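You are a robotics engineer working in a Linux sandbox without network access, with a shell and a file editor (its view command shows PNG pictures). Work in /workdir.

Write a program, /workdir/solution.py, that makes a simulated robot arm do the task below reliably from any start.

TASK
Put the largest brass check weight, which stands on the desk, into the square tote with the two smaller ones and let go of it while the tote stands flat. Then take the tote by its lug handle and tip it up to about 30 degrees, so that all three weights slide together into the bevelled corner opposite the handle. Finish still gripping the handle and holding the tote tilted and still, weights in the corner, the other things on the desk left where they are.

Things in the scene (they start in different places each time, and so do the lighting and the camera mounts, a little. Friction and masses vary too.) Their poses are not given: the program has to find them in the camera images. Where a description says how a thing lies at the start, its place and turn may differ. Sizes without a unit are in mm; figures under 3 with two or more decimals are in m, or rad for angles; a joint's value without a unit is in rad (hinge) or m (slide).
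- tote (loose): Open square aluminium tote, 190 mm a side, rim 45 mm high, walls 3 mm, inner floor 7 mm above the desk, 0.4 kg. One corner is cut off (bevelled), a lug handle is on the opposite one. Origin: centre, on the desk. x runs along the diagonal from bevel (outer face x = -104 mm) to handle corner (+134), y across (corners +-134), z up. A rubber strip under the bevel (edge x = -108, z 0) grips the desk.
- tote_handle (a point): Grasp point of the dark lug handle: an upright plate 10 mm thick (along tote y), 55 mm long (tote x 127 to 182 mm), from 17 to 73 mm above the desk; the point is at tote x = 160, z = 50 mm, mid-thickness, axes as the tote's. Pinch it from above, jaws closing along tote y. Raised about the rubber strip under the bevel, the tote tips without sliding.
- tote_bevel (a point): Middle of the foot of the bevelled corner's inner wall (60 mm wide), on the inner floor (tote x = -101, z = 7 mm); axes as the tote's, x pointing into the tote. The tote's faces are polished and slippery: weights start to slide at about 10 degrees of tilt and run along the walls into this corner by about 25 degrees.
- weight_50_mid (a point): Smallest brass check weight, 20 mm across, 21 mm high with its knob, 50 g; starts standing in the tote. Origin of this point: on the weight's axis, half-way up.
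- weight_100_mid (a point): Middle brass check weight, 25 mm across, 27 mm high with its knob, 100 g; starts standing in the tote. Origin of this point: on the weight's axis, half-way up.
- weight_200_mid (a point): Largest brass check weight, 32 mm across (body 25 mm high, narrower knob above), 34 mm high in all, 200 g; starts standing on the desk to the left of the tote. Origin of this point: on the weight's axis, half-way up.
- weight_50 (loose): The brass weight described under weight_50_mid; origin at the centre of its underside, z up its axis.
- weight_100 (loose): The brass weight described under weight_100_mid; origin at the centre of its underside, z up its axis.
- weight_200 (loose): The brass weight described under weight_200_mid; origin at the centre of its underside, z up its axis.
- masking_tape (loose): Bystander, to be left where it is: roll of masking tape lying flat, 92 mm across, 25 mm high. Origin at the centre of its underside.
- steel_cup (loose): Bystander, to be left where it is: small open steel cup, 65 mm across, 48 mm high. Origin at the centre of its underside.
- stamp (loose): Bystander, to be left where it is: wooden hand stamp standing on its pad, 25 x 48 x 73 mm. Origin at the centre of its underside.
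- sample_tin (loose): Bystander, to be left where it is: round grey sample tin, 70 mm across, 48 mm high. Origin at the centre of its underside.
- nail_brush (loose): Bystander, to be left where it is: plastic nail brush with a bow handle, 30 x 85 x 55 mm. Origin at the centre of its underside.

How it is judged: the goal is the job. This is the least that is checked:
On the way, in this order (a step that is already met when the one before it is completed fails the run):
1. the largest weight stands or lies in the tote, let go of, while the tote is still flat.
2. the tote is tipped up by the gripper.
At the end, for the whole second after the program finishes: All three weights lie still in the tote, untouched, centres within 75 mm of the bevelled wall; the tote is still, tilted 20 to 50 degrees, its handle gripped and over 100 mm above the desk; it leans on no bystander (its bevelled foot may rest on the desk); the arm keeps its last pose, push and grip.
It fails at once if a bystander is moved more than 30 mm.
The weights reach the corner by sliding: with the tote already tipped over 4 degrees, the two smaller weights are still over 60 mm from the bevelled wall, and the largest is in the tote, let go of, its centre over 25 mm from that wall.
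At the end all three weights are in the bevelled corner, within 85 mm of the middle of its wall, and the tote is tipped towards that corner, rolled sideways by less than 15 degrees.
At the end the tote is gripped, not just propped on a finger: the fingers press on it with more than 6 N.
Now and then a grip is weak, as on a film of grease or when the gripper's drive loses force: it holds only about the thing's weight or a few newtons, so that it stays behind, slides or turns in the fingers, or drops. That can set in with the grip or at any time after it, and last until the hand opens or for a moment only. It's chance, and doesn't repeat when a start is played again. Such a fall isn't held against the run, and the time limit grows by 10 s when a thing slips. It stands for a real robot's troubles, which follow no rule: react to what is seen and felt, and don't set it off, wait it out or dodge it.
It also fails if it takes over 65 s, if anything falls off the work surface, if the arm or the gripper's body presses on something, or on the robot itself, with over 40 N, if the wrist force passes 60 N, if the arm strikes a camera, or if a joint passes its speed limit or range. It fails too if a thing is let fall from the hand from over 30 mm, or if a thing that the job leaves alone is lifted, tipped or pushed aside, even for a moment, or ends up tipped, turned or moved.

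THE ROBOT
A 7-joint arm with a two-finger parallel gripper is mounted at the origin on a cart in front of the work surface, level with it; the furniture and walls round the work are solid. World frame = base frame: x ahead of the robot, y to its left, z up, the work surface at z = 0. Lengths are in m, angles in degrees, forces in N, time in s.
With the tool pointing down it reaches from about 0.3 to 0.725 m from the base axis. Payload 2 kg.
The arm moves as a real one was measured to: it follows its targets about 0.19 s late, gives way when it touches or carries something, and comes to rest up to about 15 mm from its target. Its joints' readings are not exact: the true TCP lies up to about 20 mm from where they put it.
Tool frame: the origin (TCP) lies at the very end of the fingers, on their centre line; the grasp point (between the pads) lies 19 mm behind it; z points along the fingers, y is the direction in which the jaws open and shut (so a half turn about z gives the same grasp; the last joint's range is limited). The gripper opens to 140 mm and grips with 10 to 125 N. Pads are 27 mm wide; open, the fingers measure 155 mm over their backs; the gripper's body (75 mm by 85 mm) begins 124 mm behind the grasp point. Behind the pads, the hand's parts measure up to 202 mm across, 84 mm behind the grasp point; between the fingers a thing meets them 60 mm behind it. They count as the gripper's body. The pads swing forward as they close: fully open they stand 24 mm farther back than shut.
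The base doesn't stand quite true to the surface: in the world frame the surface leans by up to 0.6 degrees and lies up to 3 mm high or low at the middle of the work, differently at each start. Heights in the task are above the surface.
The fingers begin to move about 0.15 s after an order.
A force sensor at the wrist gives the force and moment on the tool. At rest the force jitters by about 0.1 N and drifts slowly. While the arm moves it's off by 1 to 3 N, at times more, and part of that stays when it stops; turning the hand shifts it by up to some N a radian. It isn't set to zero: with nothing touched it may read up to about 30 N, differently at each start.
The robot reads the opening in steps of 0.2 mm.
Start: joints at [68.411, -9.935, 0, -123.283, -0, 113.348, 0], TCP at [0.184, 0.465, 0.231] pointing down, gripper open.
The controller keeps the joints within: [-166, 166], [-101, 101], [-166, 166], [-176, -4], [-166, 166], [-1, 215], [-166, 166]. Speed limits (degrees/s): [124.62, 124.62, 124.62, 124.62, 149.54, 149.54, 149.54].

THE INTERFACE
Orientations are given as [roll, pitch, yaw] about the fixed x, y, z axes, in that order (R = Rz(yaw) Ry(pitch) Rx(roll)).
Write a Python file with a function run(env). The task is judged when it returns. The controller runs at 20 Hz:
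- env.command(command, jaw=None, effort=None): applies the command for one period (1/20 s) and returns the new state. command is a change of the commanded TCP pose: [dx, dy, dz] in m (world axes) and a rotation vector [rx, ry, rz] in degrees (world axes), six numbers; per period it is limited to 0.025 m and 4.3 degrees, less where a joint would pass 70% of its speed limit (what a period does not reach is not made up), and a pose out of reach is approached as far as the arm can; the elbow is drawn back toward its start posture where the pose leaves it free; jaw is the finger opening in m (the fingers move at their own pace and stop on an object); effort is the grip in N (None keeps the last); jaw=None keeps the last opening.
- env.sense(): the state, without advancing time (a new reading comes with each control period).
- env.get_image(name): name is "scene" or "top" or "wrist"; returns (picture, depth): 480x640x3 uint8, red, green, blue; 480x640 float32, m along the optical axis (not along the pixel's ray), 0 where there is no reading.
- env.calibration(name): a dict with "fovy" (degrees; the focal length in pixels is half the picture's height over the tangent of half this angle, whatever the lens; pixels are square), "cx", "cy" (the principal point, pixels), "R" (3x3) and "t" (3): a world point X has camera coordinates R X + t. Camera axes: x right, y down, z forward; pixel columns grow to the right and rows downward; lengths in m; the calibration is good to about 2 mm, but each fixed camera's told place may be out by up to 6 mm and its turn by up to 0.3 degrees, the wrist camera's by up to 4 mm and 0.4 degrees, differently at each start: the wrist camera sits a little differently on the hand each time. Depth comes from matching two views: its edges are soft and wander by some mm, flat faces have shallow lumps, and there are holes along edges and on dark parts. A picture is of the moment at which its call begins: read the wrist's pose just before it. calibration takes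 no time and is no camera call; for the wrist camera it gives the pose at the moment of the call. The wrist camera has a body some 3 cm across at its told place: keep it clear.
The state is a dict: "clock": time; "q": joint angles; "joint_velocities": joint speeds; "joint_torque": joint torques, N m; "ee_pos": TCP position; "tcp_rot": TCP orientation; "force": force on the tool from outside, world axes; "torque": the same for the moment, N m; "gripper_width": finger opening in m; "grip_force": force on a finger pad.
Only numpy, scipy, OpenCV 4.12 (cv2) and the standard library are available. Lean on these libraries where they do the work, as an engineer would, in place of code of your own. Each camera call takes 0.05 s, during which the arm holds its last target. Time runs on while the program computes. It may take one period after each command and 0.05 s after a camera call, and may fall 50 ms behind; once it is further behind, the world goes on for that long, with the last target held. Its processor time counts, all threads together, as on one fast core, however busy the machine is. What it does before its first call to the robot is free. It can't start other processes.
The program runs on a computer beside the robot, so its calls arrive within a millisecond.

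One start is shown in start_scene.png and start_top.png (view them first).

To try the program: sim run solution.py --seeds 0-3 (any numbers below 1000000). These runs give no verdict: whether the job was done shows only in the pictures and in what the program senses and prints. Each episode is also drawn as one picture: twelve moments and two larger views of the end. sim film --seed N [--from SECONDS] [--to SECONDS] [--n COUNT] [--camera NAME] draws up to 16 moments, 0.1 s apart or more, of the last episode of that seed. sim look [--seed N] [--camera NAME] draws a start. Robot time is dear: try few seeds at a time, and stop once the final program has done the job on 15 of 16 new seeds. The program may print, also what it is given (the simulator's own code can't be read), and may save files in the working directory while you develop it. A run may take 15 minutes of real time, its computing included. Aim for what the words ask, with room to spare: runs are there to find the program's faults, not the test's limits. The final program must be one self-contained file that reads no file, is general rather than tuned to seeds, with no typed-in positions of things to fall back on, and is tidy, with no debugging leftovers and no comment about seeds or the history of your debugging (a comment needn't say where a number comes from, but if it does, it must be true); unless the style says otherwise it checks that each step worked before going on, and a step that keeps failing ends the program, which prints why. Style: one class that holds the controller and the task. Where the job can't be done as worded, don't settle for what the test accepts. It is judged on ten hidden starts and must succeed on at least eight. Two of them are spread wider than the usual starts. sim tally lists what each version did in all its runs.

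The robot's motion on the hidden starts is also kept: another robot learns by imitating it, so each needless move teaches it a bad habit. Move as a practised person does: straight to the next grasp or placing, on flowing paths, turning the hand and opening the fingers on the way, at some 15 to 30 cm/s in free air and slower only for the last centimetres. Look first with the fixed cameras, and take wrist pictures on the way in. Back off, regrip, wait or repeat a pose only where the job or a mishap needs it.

View /workdir/start_scene.png

View /workdir/start_top.png

```bash
cd /workdir; ls -la; sim --help; sim run --help; nproc; python3 -c "import matplotlib; print(1)"
```

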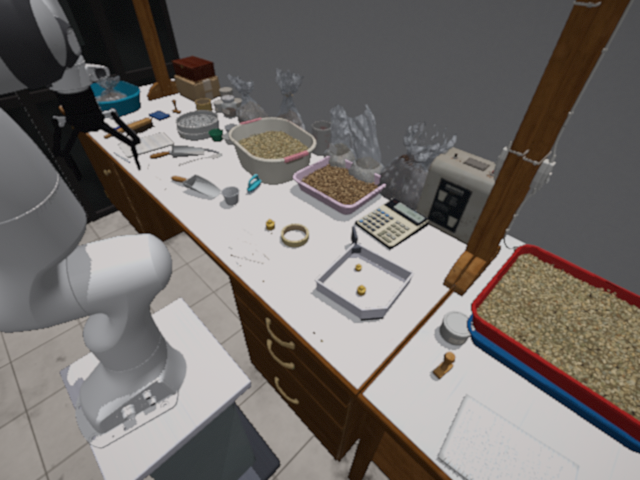

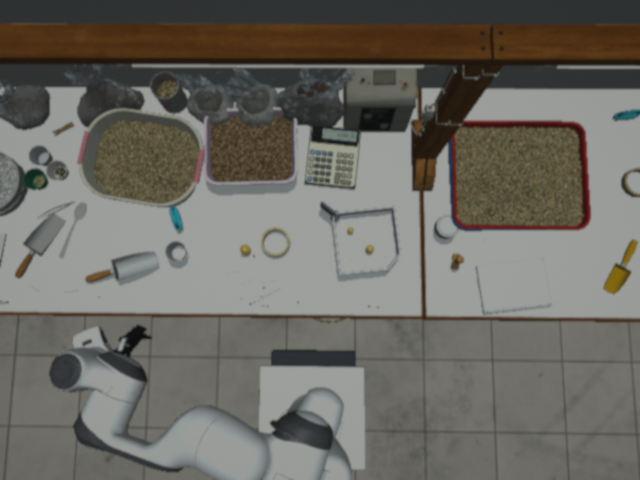

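```text
total 720
drwxr-xr-x  3 agent agent   4096 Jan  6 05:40 .
drwxr-xr-x 23 root  root    4096 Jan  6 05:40 ..
drwxr-xr-x  2 agent agent   4096 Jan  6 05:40 pics
-rw-r--r--  1 agent agent 400991 Jan  1  1970 start_scene.png
-rw-r--r--  1 agent agent 320225 Jan  1  1970 start_top.png
usage: sim [-h] {run,look,film,tally} ...

positional arguments:
  {run,look,film,tally}

options:
  -h, --help            show this help message and exit
usage: sim run [-h] [--seeds SEEDS] [--film] program

positional arguments:
  program

options:
  -h, --help     show this help message and exit
  --seeds SEEDS
  --film
4
Traceback (most recent call last):
  File "<string>", line 1, in <module>
    import matplotlib; print(1)
    ^^^^^^^^^^^^^^^^^
ModuleNotFoundError: No module named 'matplotlib'
```

```bash
cd /workdir; sim look --help; sim film --help; mkdir -p data; cat > grab.py <<'E'
import numpy as np, pickle, time, os
def run(env):
    s=env.sense(); d={'s':s}
    for n in ('top','scene','wrist'):
        d[n]=(env.get_image(n),env.calibration(n))
    d['top2']=(env.get_image('top'),env.calibration('top'))
    print(s); print({n:d[n][1] for n in ('top','scene','wrist')})
    k=len(os.listdir('/workdir/data'))
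    pickle.dump(d,open('/workdir/data/g_%d.pkl'%(time.time()*1000),'wb'))
E
sim run grab.py --seeds 0-1; ls data pics
```

```text
usage: sim look [-h] [--seed SEED] [--camera CAMERA]

options:
  -h, --help       show this help message and exit
  --seed SEED
  --camera CAMERA
usage: sim film [-h] [--seed SEED] [--from START] [--to STOP] [--n N]
                [--camera CAMERA]

options:
  -h, --help       show this help message and exit
  --seed SEED
  --from START
  --to STOP
  --n N
  --camera CAMERA
seed 0: ran (1.5 s)
  peaks (forces smoothed over 0.04 s; joint_speed as a share of its limit): {'wrist_N': 0.04, 'joint_speed': 0.0}
  printed:
    {'clock': 0.0, 'q': array([ 6.84110733e+01, -9.89637196e+00,  1.77840537e-04, -1.23357448e+02,
           -1.37346955e-05,  1.13359552e+02,  1.79199308e-04]), 'joint_velocities': array([-0.06638517, -0.02848995, -0.05164345,  0.01647406,  0.04623211,
            0.10219467,  0.00897504]), 'joint_torque': array([ -0.06734996, -25.94870904,  -0.26463862,  24.03238678,
             0.65339006,   2.56262593,   0.04780876]), 'ee_pos': array([0.18376547, 0.46440462, 0.23025502]), 'tcp_rot': array([1.79999957e+02, 1.01524731e-01, 6.84110747e+01]), 'force': array([  9.69396954,  18.75153948, -31.41646526]), 'torque': array([ 0.46299276, -0.60117257, -0.21792351]), 'grip_force': 0.0, 'gripper_width': 0.13999999999999999}
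    {'top': {'fovy': 46.716005896569705, 'cx': 308.523616385106, 'cy': 240.9146026109805, 'R': array([[ 0.00264124, -0.99998905, -0.00386336],
           [-0.99133212, -0.00211087, -0.13136276],
           [ 0.13135316,  0.00417683, -0.99132684]]), 't': array([0.02060048, 0.52006411, 1.66743037])}, 'scene': {'fovy': 71.85973782584213, 'cx': 312.9399124048273, 'cy': 236.822850687006, 'R': array([[ 0.72550222, -0.68761677, -0.02880468],
           [-0.49389543, -0.49104706, -0.71759326],
           [ 0.47928471,  0.534842  , -0.69586652]]), 't': array([-0.35860325,  0.28270483,  0.77225273])}, 'wrist': {'fovy': 57.78532391377365, 'cx': 323.8156758873257, 'cy': 245.3989168229192, 'R': array([[-9.29632228e-01,  3.68487871e-01,  7.80315118e-04],
           [ 3.61072233e-01,  9.10497032e-01,  2.01548993e-01],
           [ 7.35578847e-02,  1.87648190e-01, -9.79478124e-01]]), 't': array([ 0.01156282, -0.51482228,  0.35692666])}}
seed 1: ran (1.5 s)
  peaks (forces smoothed over 0.04 s; joint_speed as a share of its limit): {'wrist_N': 0.03, 'joint_speed': 0.0}
  printed:
    {'clock': 0.0, 'q': array([ 6.84111701e+01, -9.89463302e+00,  3.13685977e-05, -1.23356467e+02,
            2.12744282e-05,  1.13360185e+02, -4.82785881e-05]), 'joint_velocities': array([-0.0582883 , -0.00242606,  0.06129658,  0.07293559,  0.04863147,
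            0.06144023,  0.01725164]), 'joint_torque': array([ -0.21340974, -25.68803305,  -0.42762346,  24.09600501,
             0.662303  ,   2.58884671,   0.04826281]), 'ee_pos': array([0.18376863, 0.46441207, 0.23024893]), 'tcp_rot': array([-1.79999986e+02,  1.01648825e-01,  6.84112408e+01]), 'force': array([  2.82549313, -17.79102391,  -8.09885717]), 'torque': array([-0.20104893,  0.05852107, -0.21561743]), 'grip_force': 0.0, 'gripper_width': 0.13999999999999999}
    {'top': {'fovy': 46.716005896569705, 'cx': 308.523616385106, 'cy': 240.9146026109805, 'R': array([[-0.01918133, -0.99981149,  0.00300992],
           [-0.99439041,  0.01876395, -0.10409435],
           [ 0.10401825, -0.00498971, -0.99456287]]), 't': array([0.01534539, 0.48673307, 1.67412454])}, 'scene': {'fovy': 71.85973782584213, 'cx': 312.9399124048273, 'cy': 236.822850687006, 'R': array([[ 0.72956284, -0.68385859, -0.00868841],
           [-0.48081771, -0.50383492, -0.71761041],
           [ 0.48636652,  0.52771943, -0.69639056]]), 't': array([-0.37190392,  0.30267859,  0.75059971])}, 'wrist': {'fovy': 57.78532391377365, 'cx': 323.8156758873257, 'cy': 245.3989168229192, 'R': array([[-9.29632204e-01,  3.68487932e-01,  7.80116821e-04],
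           [ 3.61072525e-01,  9.10497709e-01,  2.01545414e-01],
           [ 7.35567584e-02,  1.87644786e-01, -9.79478860e-01]]), 't': array([ 0.01156663, -0.51482694,  0.35691988])}}
2 run
data:
g_1799214053498.pkl
g_1799214053499.pkl

pics:
```

```bash
cd /workdir; sim run grab.py --seeds 2-9 | grep -v -e "^ *\[" -e "^ *{" -e "^  *[-0-9]"; ls -la . data pics; cat > v.py <<'E'
import pickle,glob,cv2,numpy as np
fs=sorted(glob.glob('data/g_*'))
ims=[]
for f in fs:
    d=pickle.load(open(f,'rb'))
    im=d['top'][0][0][120:340,130:500,::-1]
    ims.append(cv2.resize(im,None,fx=1.6,fy=1.6,interpolation=cv2.INTER_CUBIC))
while len(ims)%3: ims.append(ims[0]*0)
cv2.imwrite('m.png',np.vstack([np.hstack(ims[i:i+3]) for i in range(0,len(ims),3)]))
E
python3 v.py
```

View /workdir/m.png

```text
seed 2: ran (1.5 s)
  peaks (forces smoothed over 0.04 s; joint_speed as a share of its limit): {'wrist_N': 0.03, 'joint_speed': 0.0}
  printed:
seed 3: ran (1.5 s)
  peaks (forces smoothed over 0.04 s; joint_speed as a share of its limit): {'wrist_N': 0.04, 'joint_speed': 0.0}
  printed:
seed 4: ran (1.5 s)
  peaks (forces smoothed over 0.04 s; joint_speed as a share of its limit): {'wrist_N': 0.03, 'joint_speed': 0.0}
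  printed:
seed 5: ran (1.5 s)
  peaks (forces smoothed over 0.04 s; joint_speed as a share of its limit): {'wrist_N': 0.03, 'joint_speed': 0.0}
  printed:
seed 6: ran (1.5 s)
  peaks (forces smoothed over 0.04 s; joint_speed as a share of its limit): {'wrist_N': 0.04, 'joint_speed': 0.0}
  printed:
seed 7: ran (1.5 s)
  peaks (forces smoothed over 0.04 s; joint_speed as a share of its limit): {'wrist_N': 0.04, 'joint_speed': 0.0}
  printed:
seed 8: ran (1.5 s)
  peaks (forces smoothed over 0.04 s; joint_speed as a share of its limit): {'wrist_N': 0.04, 'joint_speed': 0.0}
  printed:
seed 9: ran (1.5 s)
  peaks (forces smoothed over 0.04 s; joint_speed as a share of its limit): {'wrist_N': 0.04, 'joint_speed': 0.0}
  printed:
8 run
.:
total 728
drwxr-xr-x  4 agent agent   4096 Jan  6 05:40 .
drwxr-xr-x 23 root  root    4096 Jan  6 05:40 ..
drwxr-xr-x  2 agent agent   4096 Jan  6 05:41 data
-rw-r--r--  1 agent agent    408 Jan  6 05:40 grab.py
drwxr-xr-x  2 agent agent   4096 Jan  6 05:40 pics
-rw-r--r--  1 agent agent 400991 Jan  1  1970 start_scene.png
-rw-r--r--  1 agent agent 320225 Jan  1  1970 start_top.png

data:
total 84048
drwxr-xr-x 2 agent agent    4096 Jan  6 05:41 .
drwxr-xr-x 4 agent agent    4096 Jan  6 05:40 ..
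-rw-r--r-- 1 agent agent 8603644 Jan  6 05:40 g_1799214053498.pkl
-rw-r--r-- 1 agent agent 8603644 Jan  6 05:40 g_1799214053499.pkl
-rw-r--r-- 1 agent agent 8603644 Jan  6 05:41 g_1799214068811.pkl
-rw-r--r-- 1 agent agent 8603644 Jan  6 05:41 g_1799214069239.pkl
-rw-r--r-- 1 agent agent 8603644 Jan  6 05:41 g_1799214070444.pkl
-rw-r--r-- 1 agent agent 8603644 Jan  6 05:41 g_1799214070707.pkl
-rw-r--r-- 1 agent agent 8603644 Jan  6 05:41 g_1799214076426.pkl
-rw-r--r-- 1 agent agent 8603644 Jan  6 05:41 g_1799214077148.pkl
-rw-r--r-- 1 agent agent 8603644 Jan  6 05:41 g_1799214078017.pkl
-rw-r--r-- 1 agent agent 8603644 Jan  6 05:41 g_1799214078588.pkl

pics:
total 8
drwxr-xr-x 2 agent agent 4096 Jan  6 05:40 .
drwxr-xr-x 4 agent agent 4096 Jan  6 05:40 ..
```

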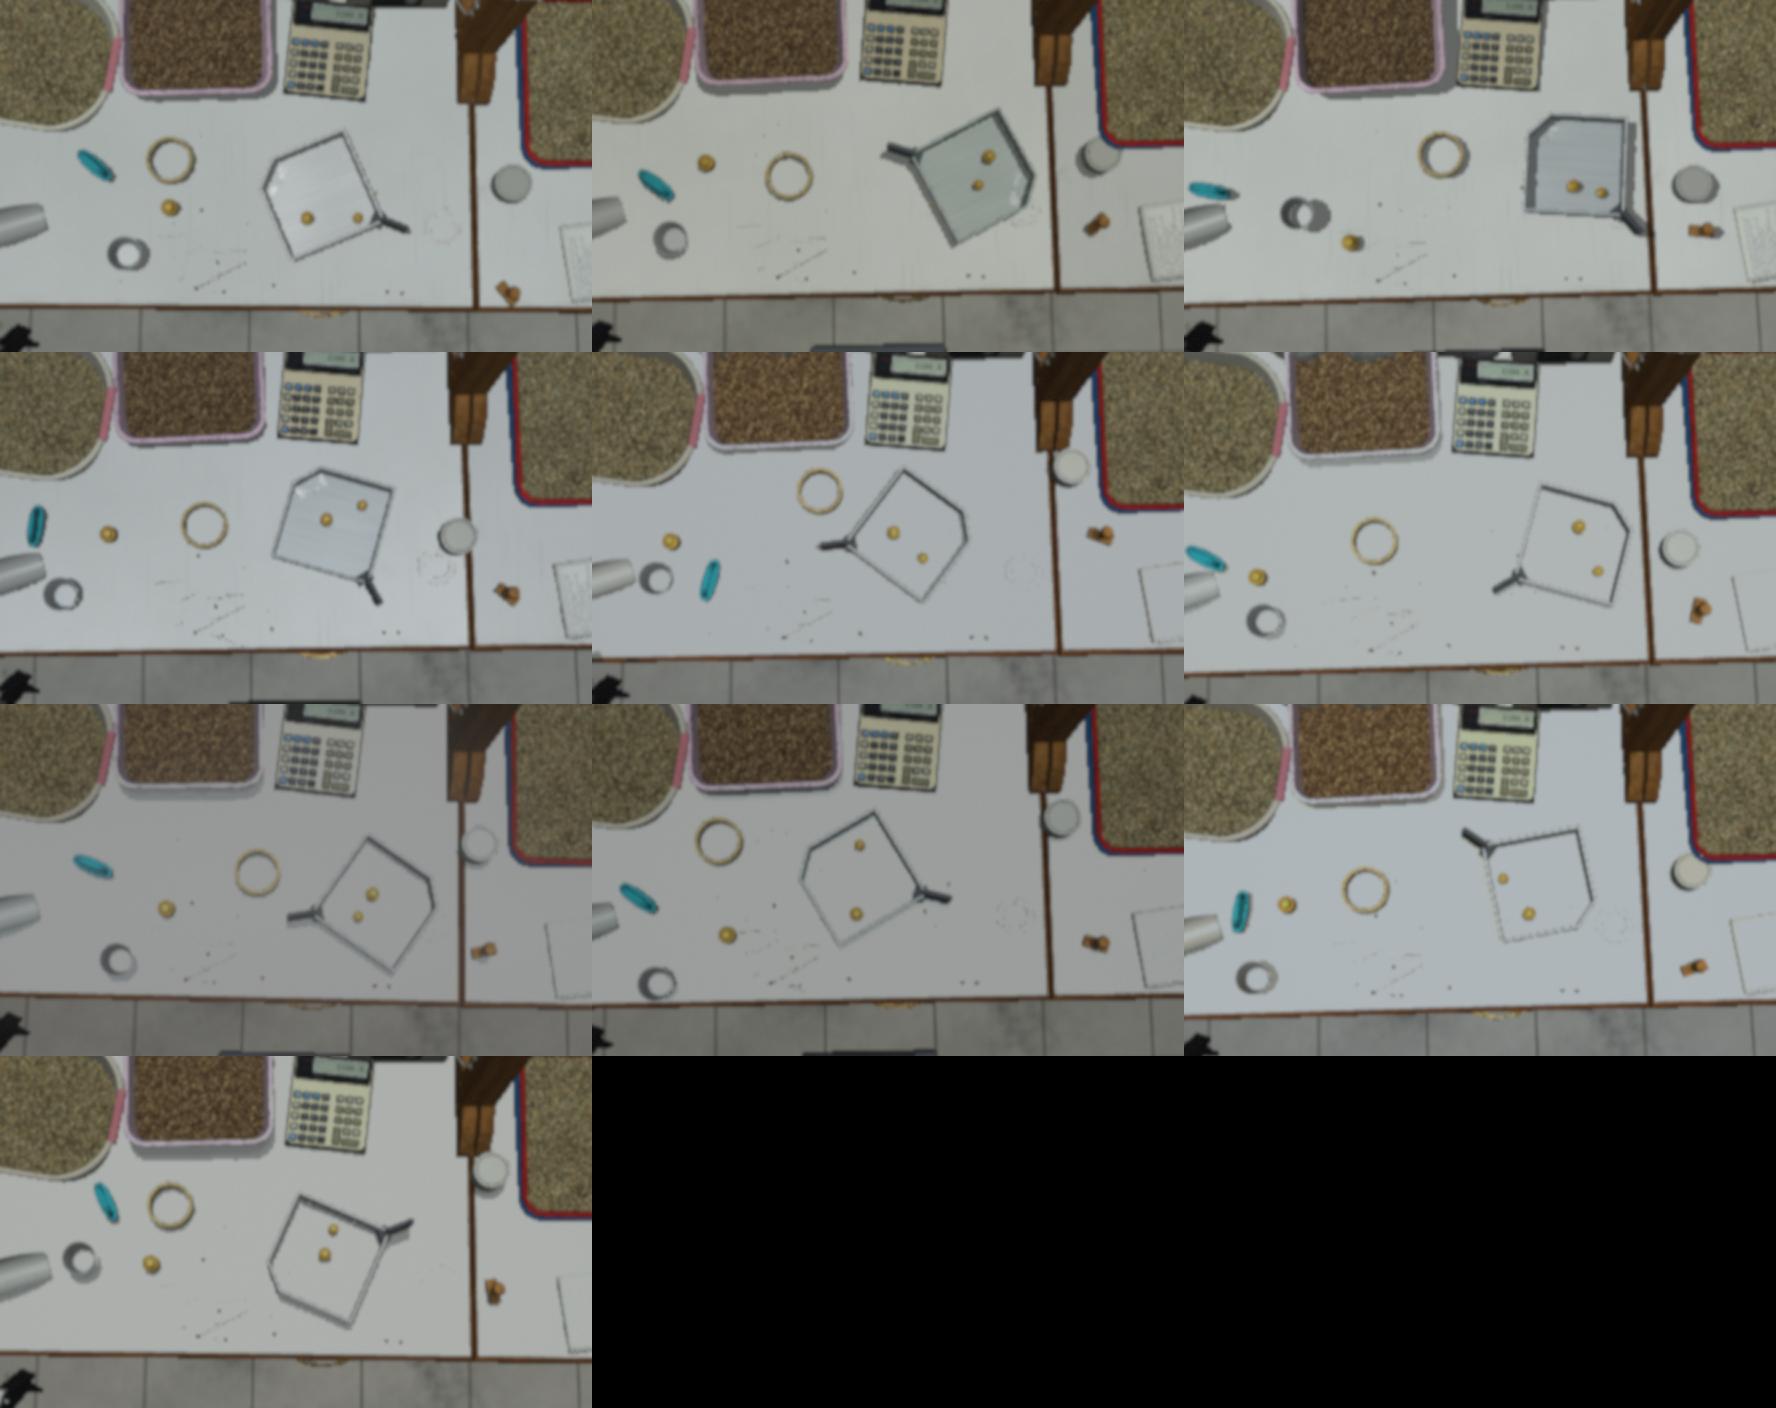

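```bash
cd /workdir; cat > u.py <<'E'
import pickle,glob,cv2,numpy as np
def cloud(dep,c):
    f=240/np.tan(np.radians(c['fovy']/2))
    v,u=np.mgrid[:480,:640]
    P=np.dstack([(u-c['cx'])/f*dep,(v-c['cy'])/f*dep,dep])
    return (P-c['t'])@c['R']
def hm(dep,c,lo=-.02,hi=.08):
    z=cloud(dep,c)[...,2]
    im=cv2.applyColorMap(np.uint8(np.clip((z-lo)/(hi-lo),0,1)*255),cv2.COLORMAP_TURBO); im[dep==0]=0
    return im
E
cat > v.py <<'E'
from u import *
fs=sorted(glob.glob('data/g_*'))
rows=[]
for f in fs[0:9:4]:
    d=pickle.load(open(f,'rb'))
    r=[]
    (im,dep),c=d['top']; print(-c['R'].T@c['t'],-d['scene'][1]['R'].T@d['scene'][1]['t'],-d['wrist'][1]['R'].T@d['wrist'][1]['t'])
    r.append(cv2.resize(hm(dep,c)[140:320,150:470],None,fx=2,fy=2,interpolation=0))
    (im,dep),c=d['scene']
    r.append(cv2.resize(hm(dep,c)[170:350,180:500],None,fx=2,fy=2,interpolation=0))
    r.append(cv2.resize(im[170:350,180:500,::-1],None,fx=2,fy=2,interpolation=0))
    rows.append(np.hstack(r))
(im,dep),c=d['wrist']
rows.append(np.hstack([im[...,::-1],hm(dep,c,-.1,.35),im*0]))
cv2.imwrite('m.png',np.vstack(rows))
E
python3 v.py
```

View /workdir/m.png

```text
[0.29647959 0.01473346 1.72136512] [ 0.02966516 -0.52079343  0.72992244] [0.17038243 0.39750676 0.45335474]
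[ 0.27289087 -0.00294012  1.73986414] [ 0.03657466 -0.49532407  0.72628217] [0.17038668 0.39749953 0.45335159]
[0.27746875 0.01990973 1.73311113] [ 0.01728342 -0.49663628  0.75212024] [0.17039216 0.39750608 0.45334471]
```

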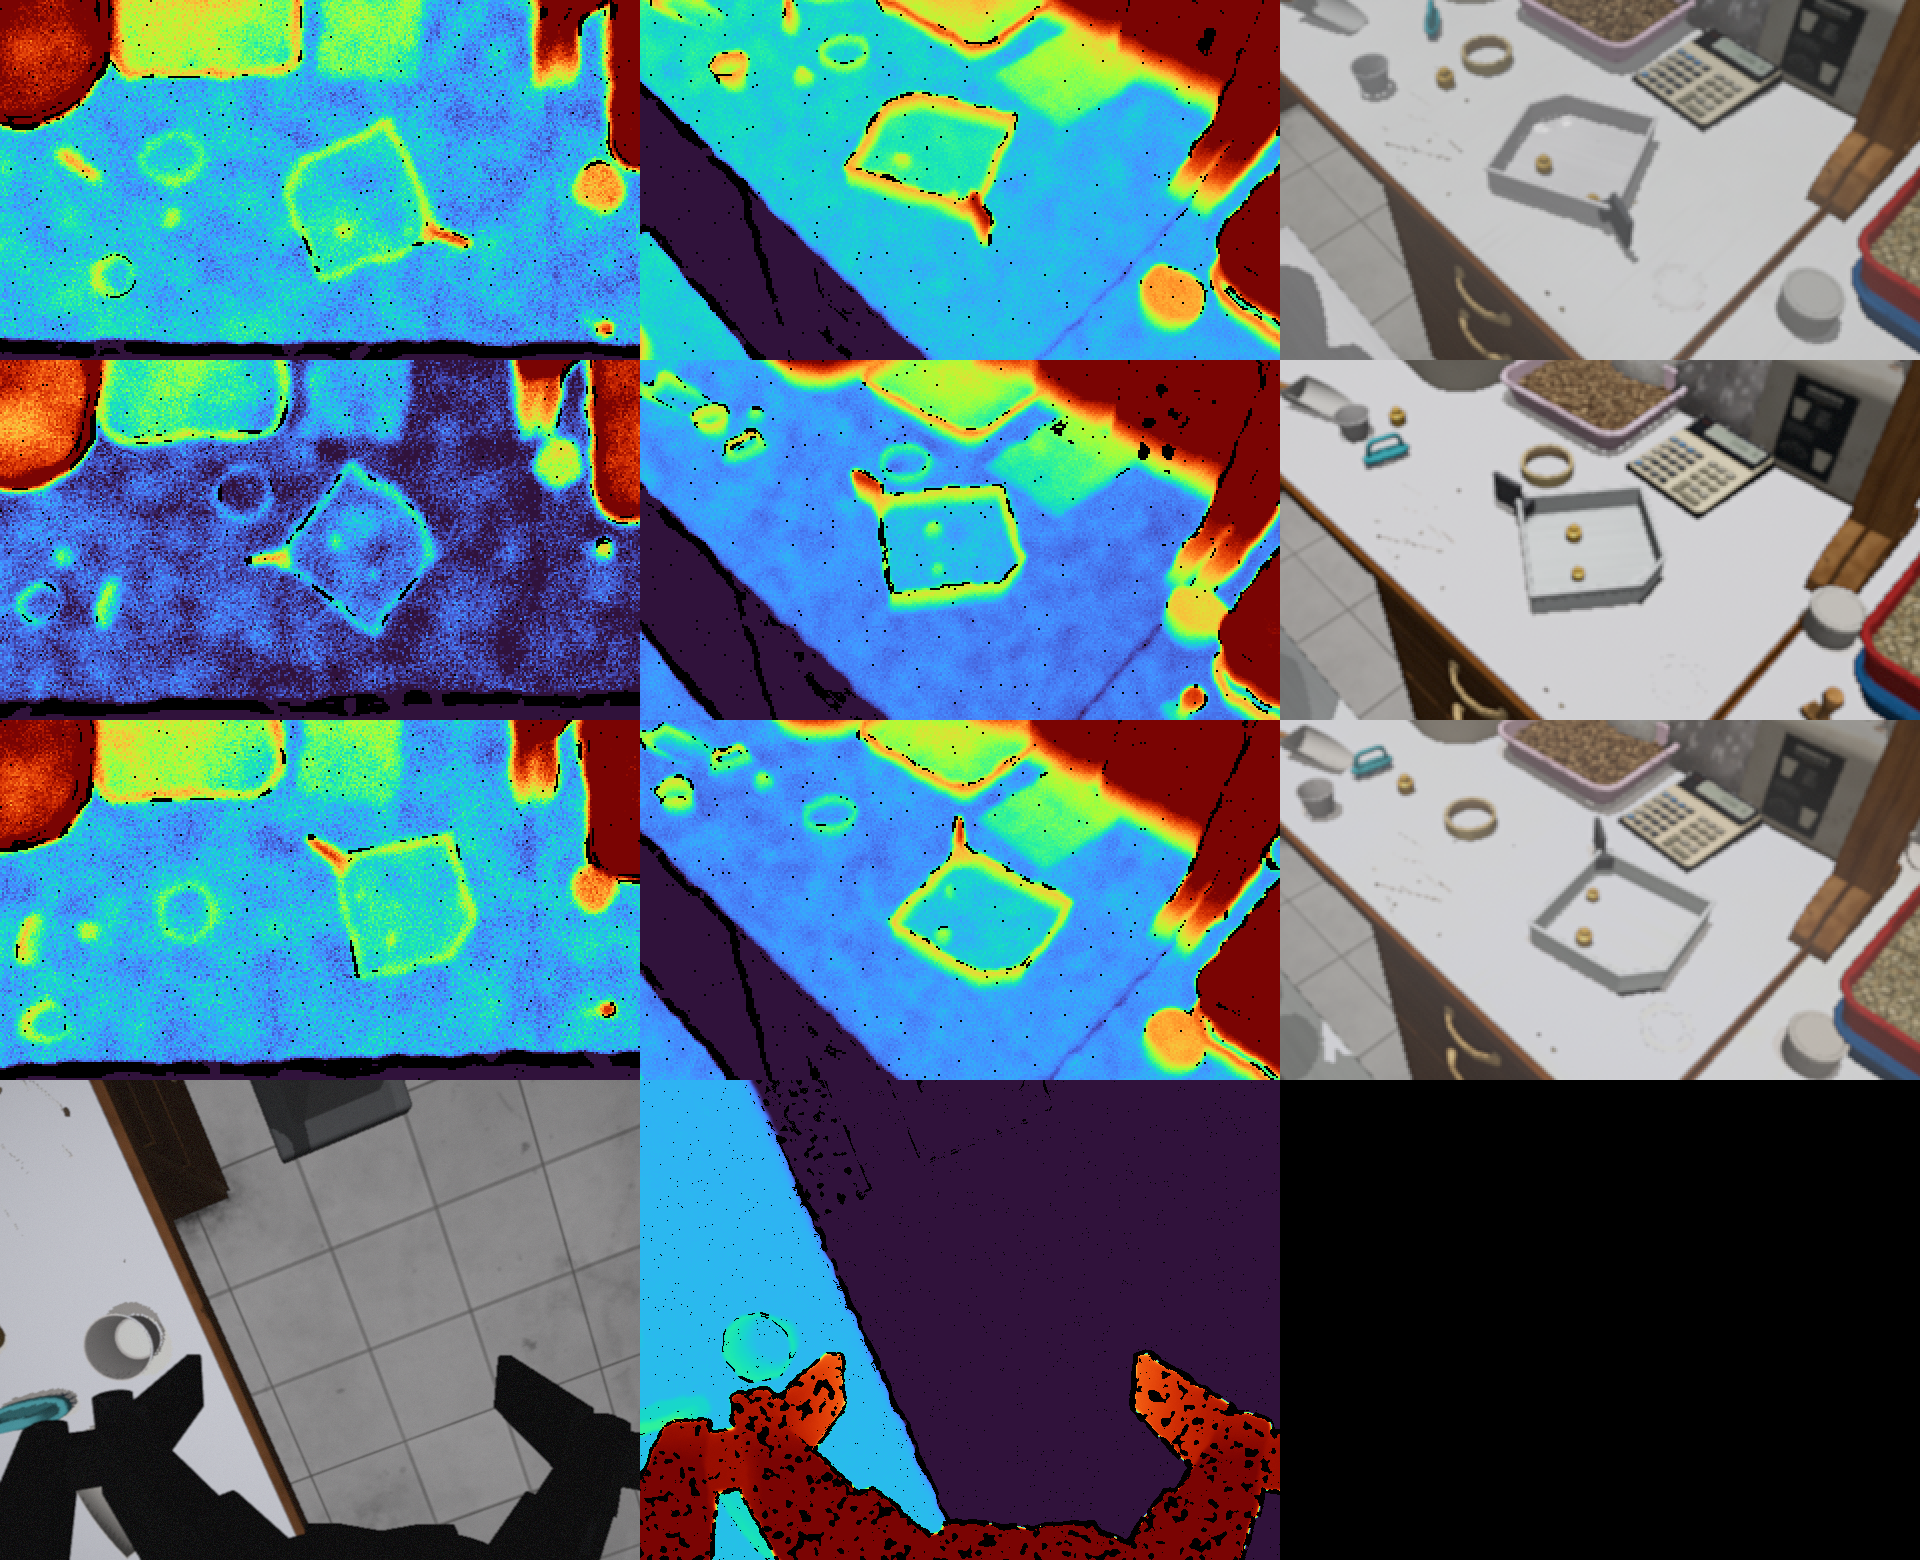

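```bash
cd /workdir; cat > v.py <<'E'
from u import *
from scipy.spatial.transform import Rotation as Ro
np.set_printoptions(precision=4,suppress=True,linewidth=150)
fs=sorted(glob.glob('data/g_*'))
ims=[]
for f in fs:
    d=pickle.load(open(f,'rb'))
    (im,dep),c=d['top']
    hsv=cv2.cvtColor(im,cv2.COLOR_RGB2HSV)
    m=(hsv[...,0]>15)&(hsv[...,0]<32)&(hsv[...,1]>110)&(hsv[...,2]>50)
    o=im.copy(); o[m]=(255,0,255)
    ims.append(cv2.resize(o[150:330,130:500,::-1],None,fx=1.6,fy=1.6,interpolation=0))
    (im,dep),c=d['wrist']; s=d['s']
    R=Ro.from_euler('xyz',s['tcp_rot'],degrees=True).as_matrix()
    T=(cloud(dep,c)-s['ee_pos'])@R
    g=im.max(2)
    ok=(dep>0)&(dep<.25)
    out=[]
    for sg in(-1,1):
        k=ok&(T[...,1]*sg>0)&(T[...,2]>-.06)
        P=T[k]; out+= [np.percentile(P[:,0],[2,98]),np.percentile(P[:,1]*sg,[5,50]),np.percentile(P[:,2],[98])]
    print(np.concatenate(out)*1000)
print(c['R']@R, (-c['R'].T@c['t']-s['ee_pos'])@R)
while len(ims)%3: ims.append(ims[0]*0)
cv2.imwrite('m.png',np.vstack([np.hstack(ims[i:i+3]) for i in range(0,len(ims),3)]))
# finger profile + post
pic=np.zeros((700,1700,3),np.uint8)
for p in T[ok]: cv2.circle(pic,(int(450+p[1]*4000),int(650+p[2]*4000)),0,(255,int(128+p[0]*4000),0))
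for z in range(0,160,20): cv2.line(pic,(0,650-z*4),(900,650-z*4),(60,60,60))
for y in range(-100,101,20): cv2.line(pic,(450+y*4,0),(450+y*4,700),(60,60,60))
for n,col in(('top',(0,255,0)),('scene',(0,0,255))):
    (im,dep),c=d[n];P=cloud(dep,c)[dep>0]; P=P[(P[:,2]>.15)&(P[:,2]<.8)&(P[:,0]>.3)&(P[:,0]<1)&(abs(P[:,1])<.6)]
    for p in P: cv2.circle(pic,(int(1300-p[1]*600),int(690-p[0]*600)),0,col)
    Q=P[(P[:,1]<-.2)&(P[:,0]<.8)&(P[:,1]>-.45)]
    for z in(.2,.3,.4,.5,.6,.7):
        q=Q[abs(Q[:,2]-z)<.03]
        if len(q):print(n,z,np.percentile(q[:,:2],[2,98],axis=0).T.ravel())
cv2.imwrite('m2.png',pic)
E
python3 v.py
```

View /workdir/m.png

View /workdir/m2.png

```text
[-11.5257  28.5953  71.2875  72.0717 -10.2719 -11.368   38.261   67.5557  68.361   -4.6578]
[-11.7383  24.7019  67.4     68.1555  -5.2644 -12.168   33.86    71.3087  72.049   -1.0126]
[-10.5025  33.144   70.9832  71.8384  -9.5707 -10.9851  54.9314  68.0019  68.98    -3.2709]
[-13.6056  29.5552  69.8486  70.7033 -11.8725 -13.6616  21.121   68.3762  69.3065  -4.7556]
[-15.9202  26.5779  71.5299  72.3252  -2.9375 -16.1326  37.597   68.1783  68.8021  -1.8593]
[-15.1785  31.4548  69.9715  70.8099  -9.3454 -14.7848  27.5926  68.433   69.0967  -6.6809]
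[-13.9243  23.7169  71.3346  72.4124  -8.5554 -13.0563  27.8223  67.5677  68.3544  -4.6915]
[-13.4416  24.6647  69.3389  70.1689  -8.7065 -12.9319  38.0195  69.6061  70.5286  -2.8236]
[-12.4649  35.6     68.5614  69.475   -2.5887 -13.23    45.3539  69.4176  70.5621  -5.2436]
[-13.6704  23.0029  72.0371  72.8565  -7.855  -14.0739  42.598   67.2316  67.9664  -0.4184]
[[ 0.0006 -1.     -0.0008]
 [ 0.9791  0.0007 -0.2033]
 [ 0.2033 -0.0006  0.9791]] [-0.0675  0.0122 -0.223 ]
top 0.2 [ 0.7892  0.7986 -0.3678 -0.3094]
top 0.3 [ 0.7873  0.7988 -0.3741 -0.3113]
top 0.4 [ 0.7926  0.7995 -0.3672 -0.3126]
top 0.5 [ 0.7961  0.7999 -0.3649 -0.3152]
top 0.6 [ 0.7897  0.7991 -0.3651 -0.3077]
top 0.7 [ 0.7916  0.7997 -0.4454 -0.2055]
scene 0.2 [ 0.775   0.7955 -0.3723 -0.3079]
scene 0.3 [ 0.7762  0.7975 -0.3724 -0.3088]
scene 0.4 [ 0.7773  0.7977 -0.372  -0.3095]
scene 0.5 [ 0.7772  0.7988 -0.3717 -0.3115]
scene 0.6 [ 0.7786  0.7979 -0.3723 -0.3118]
```

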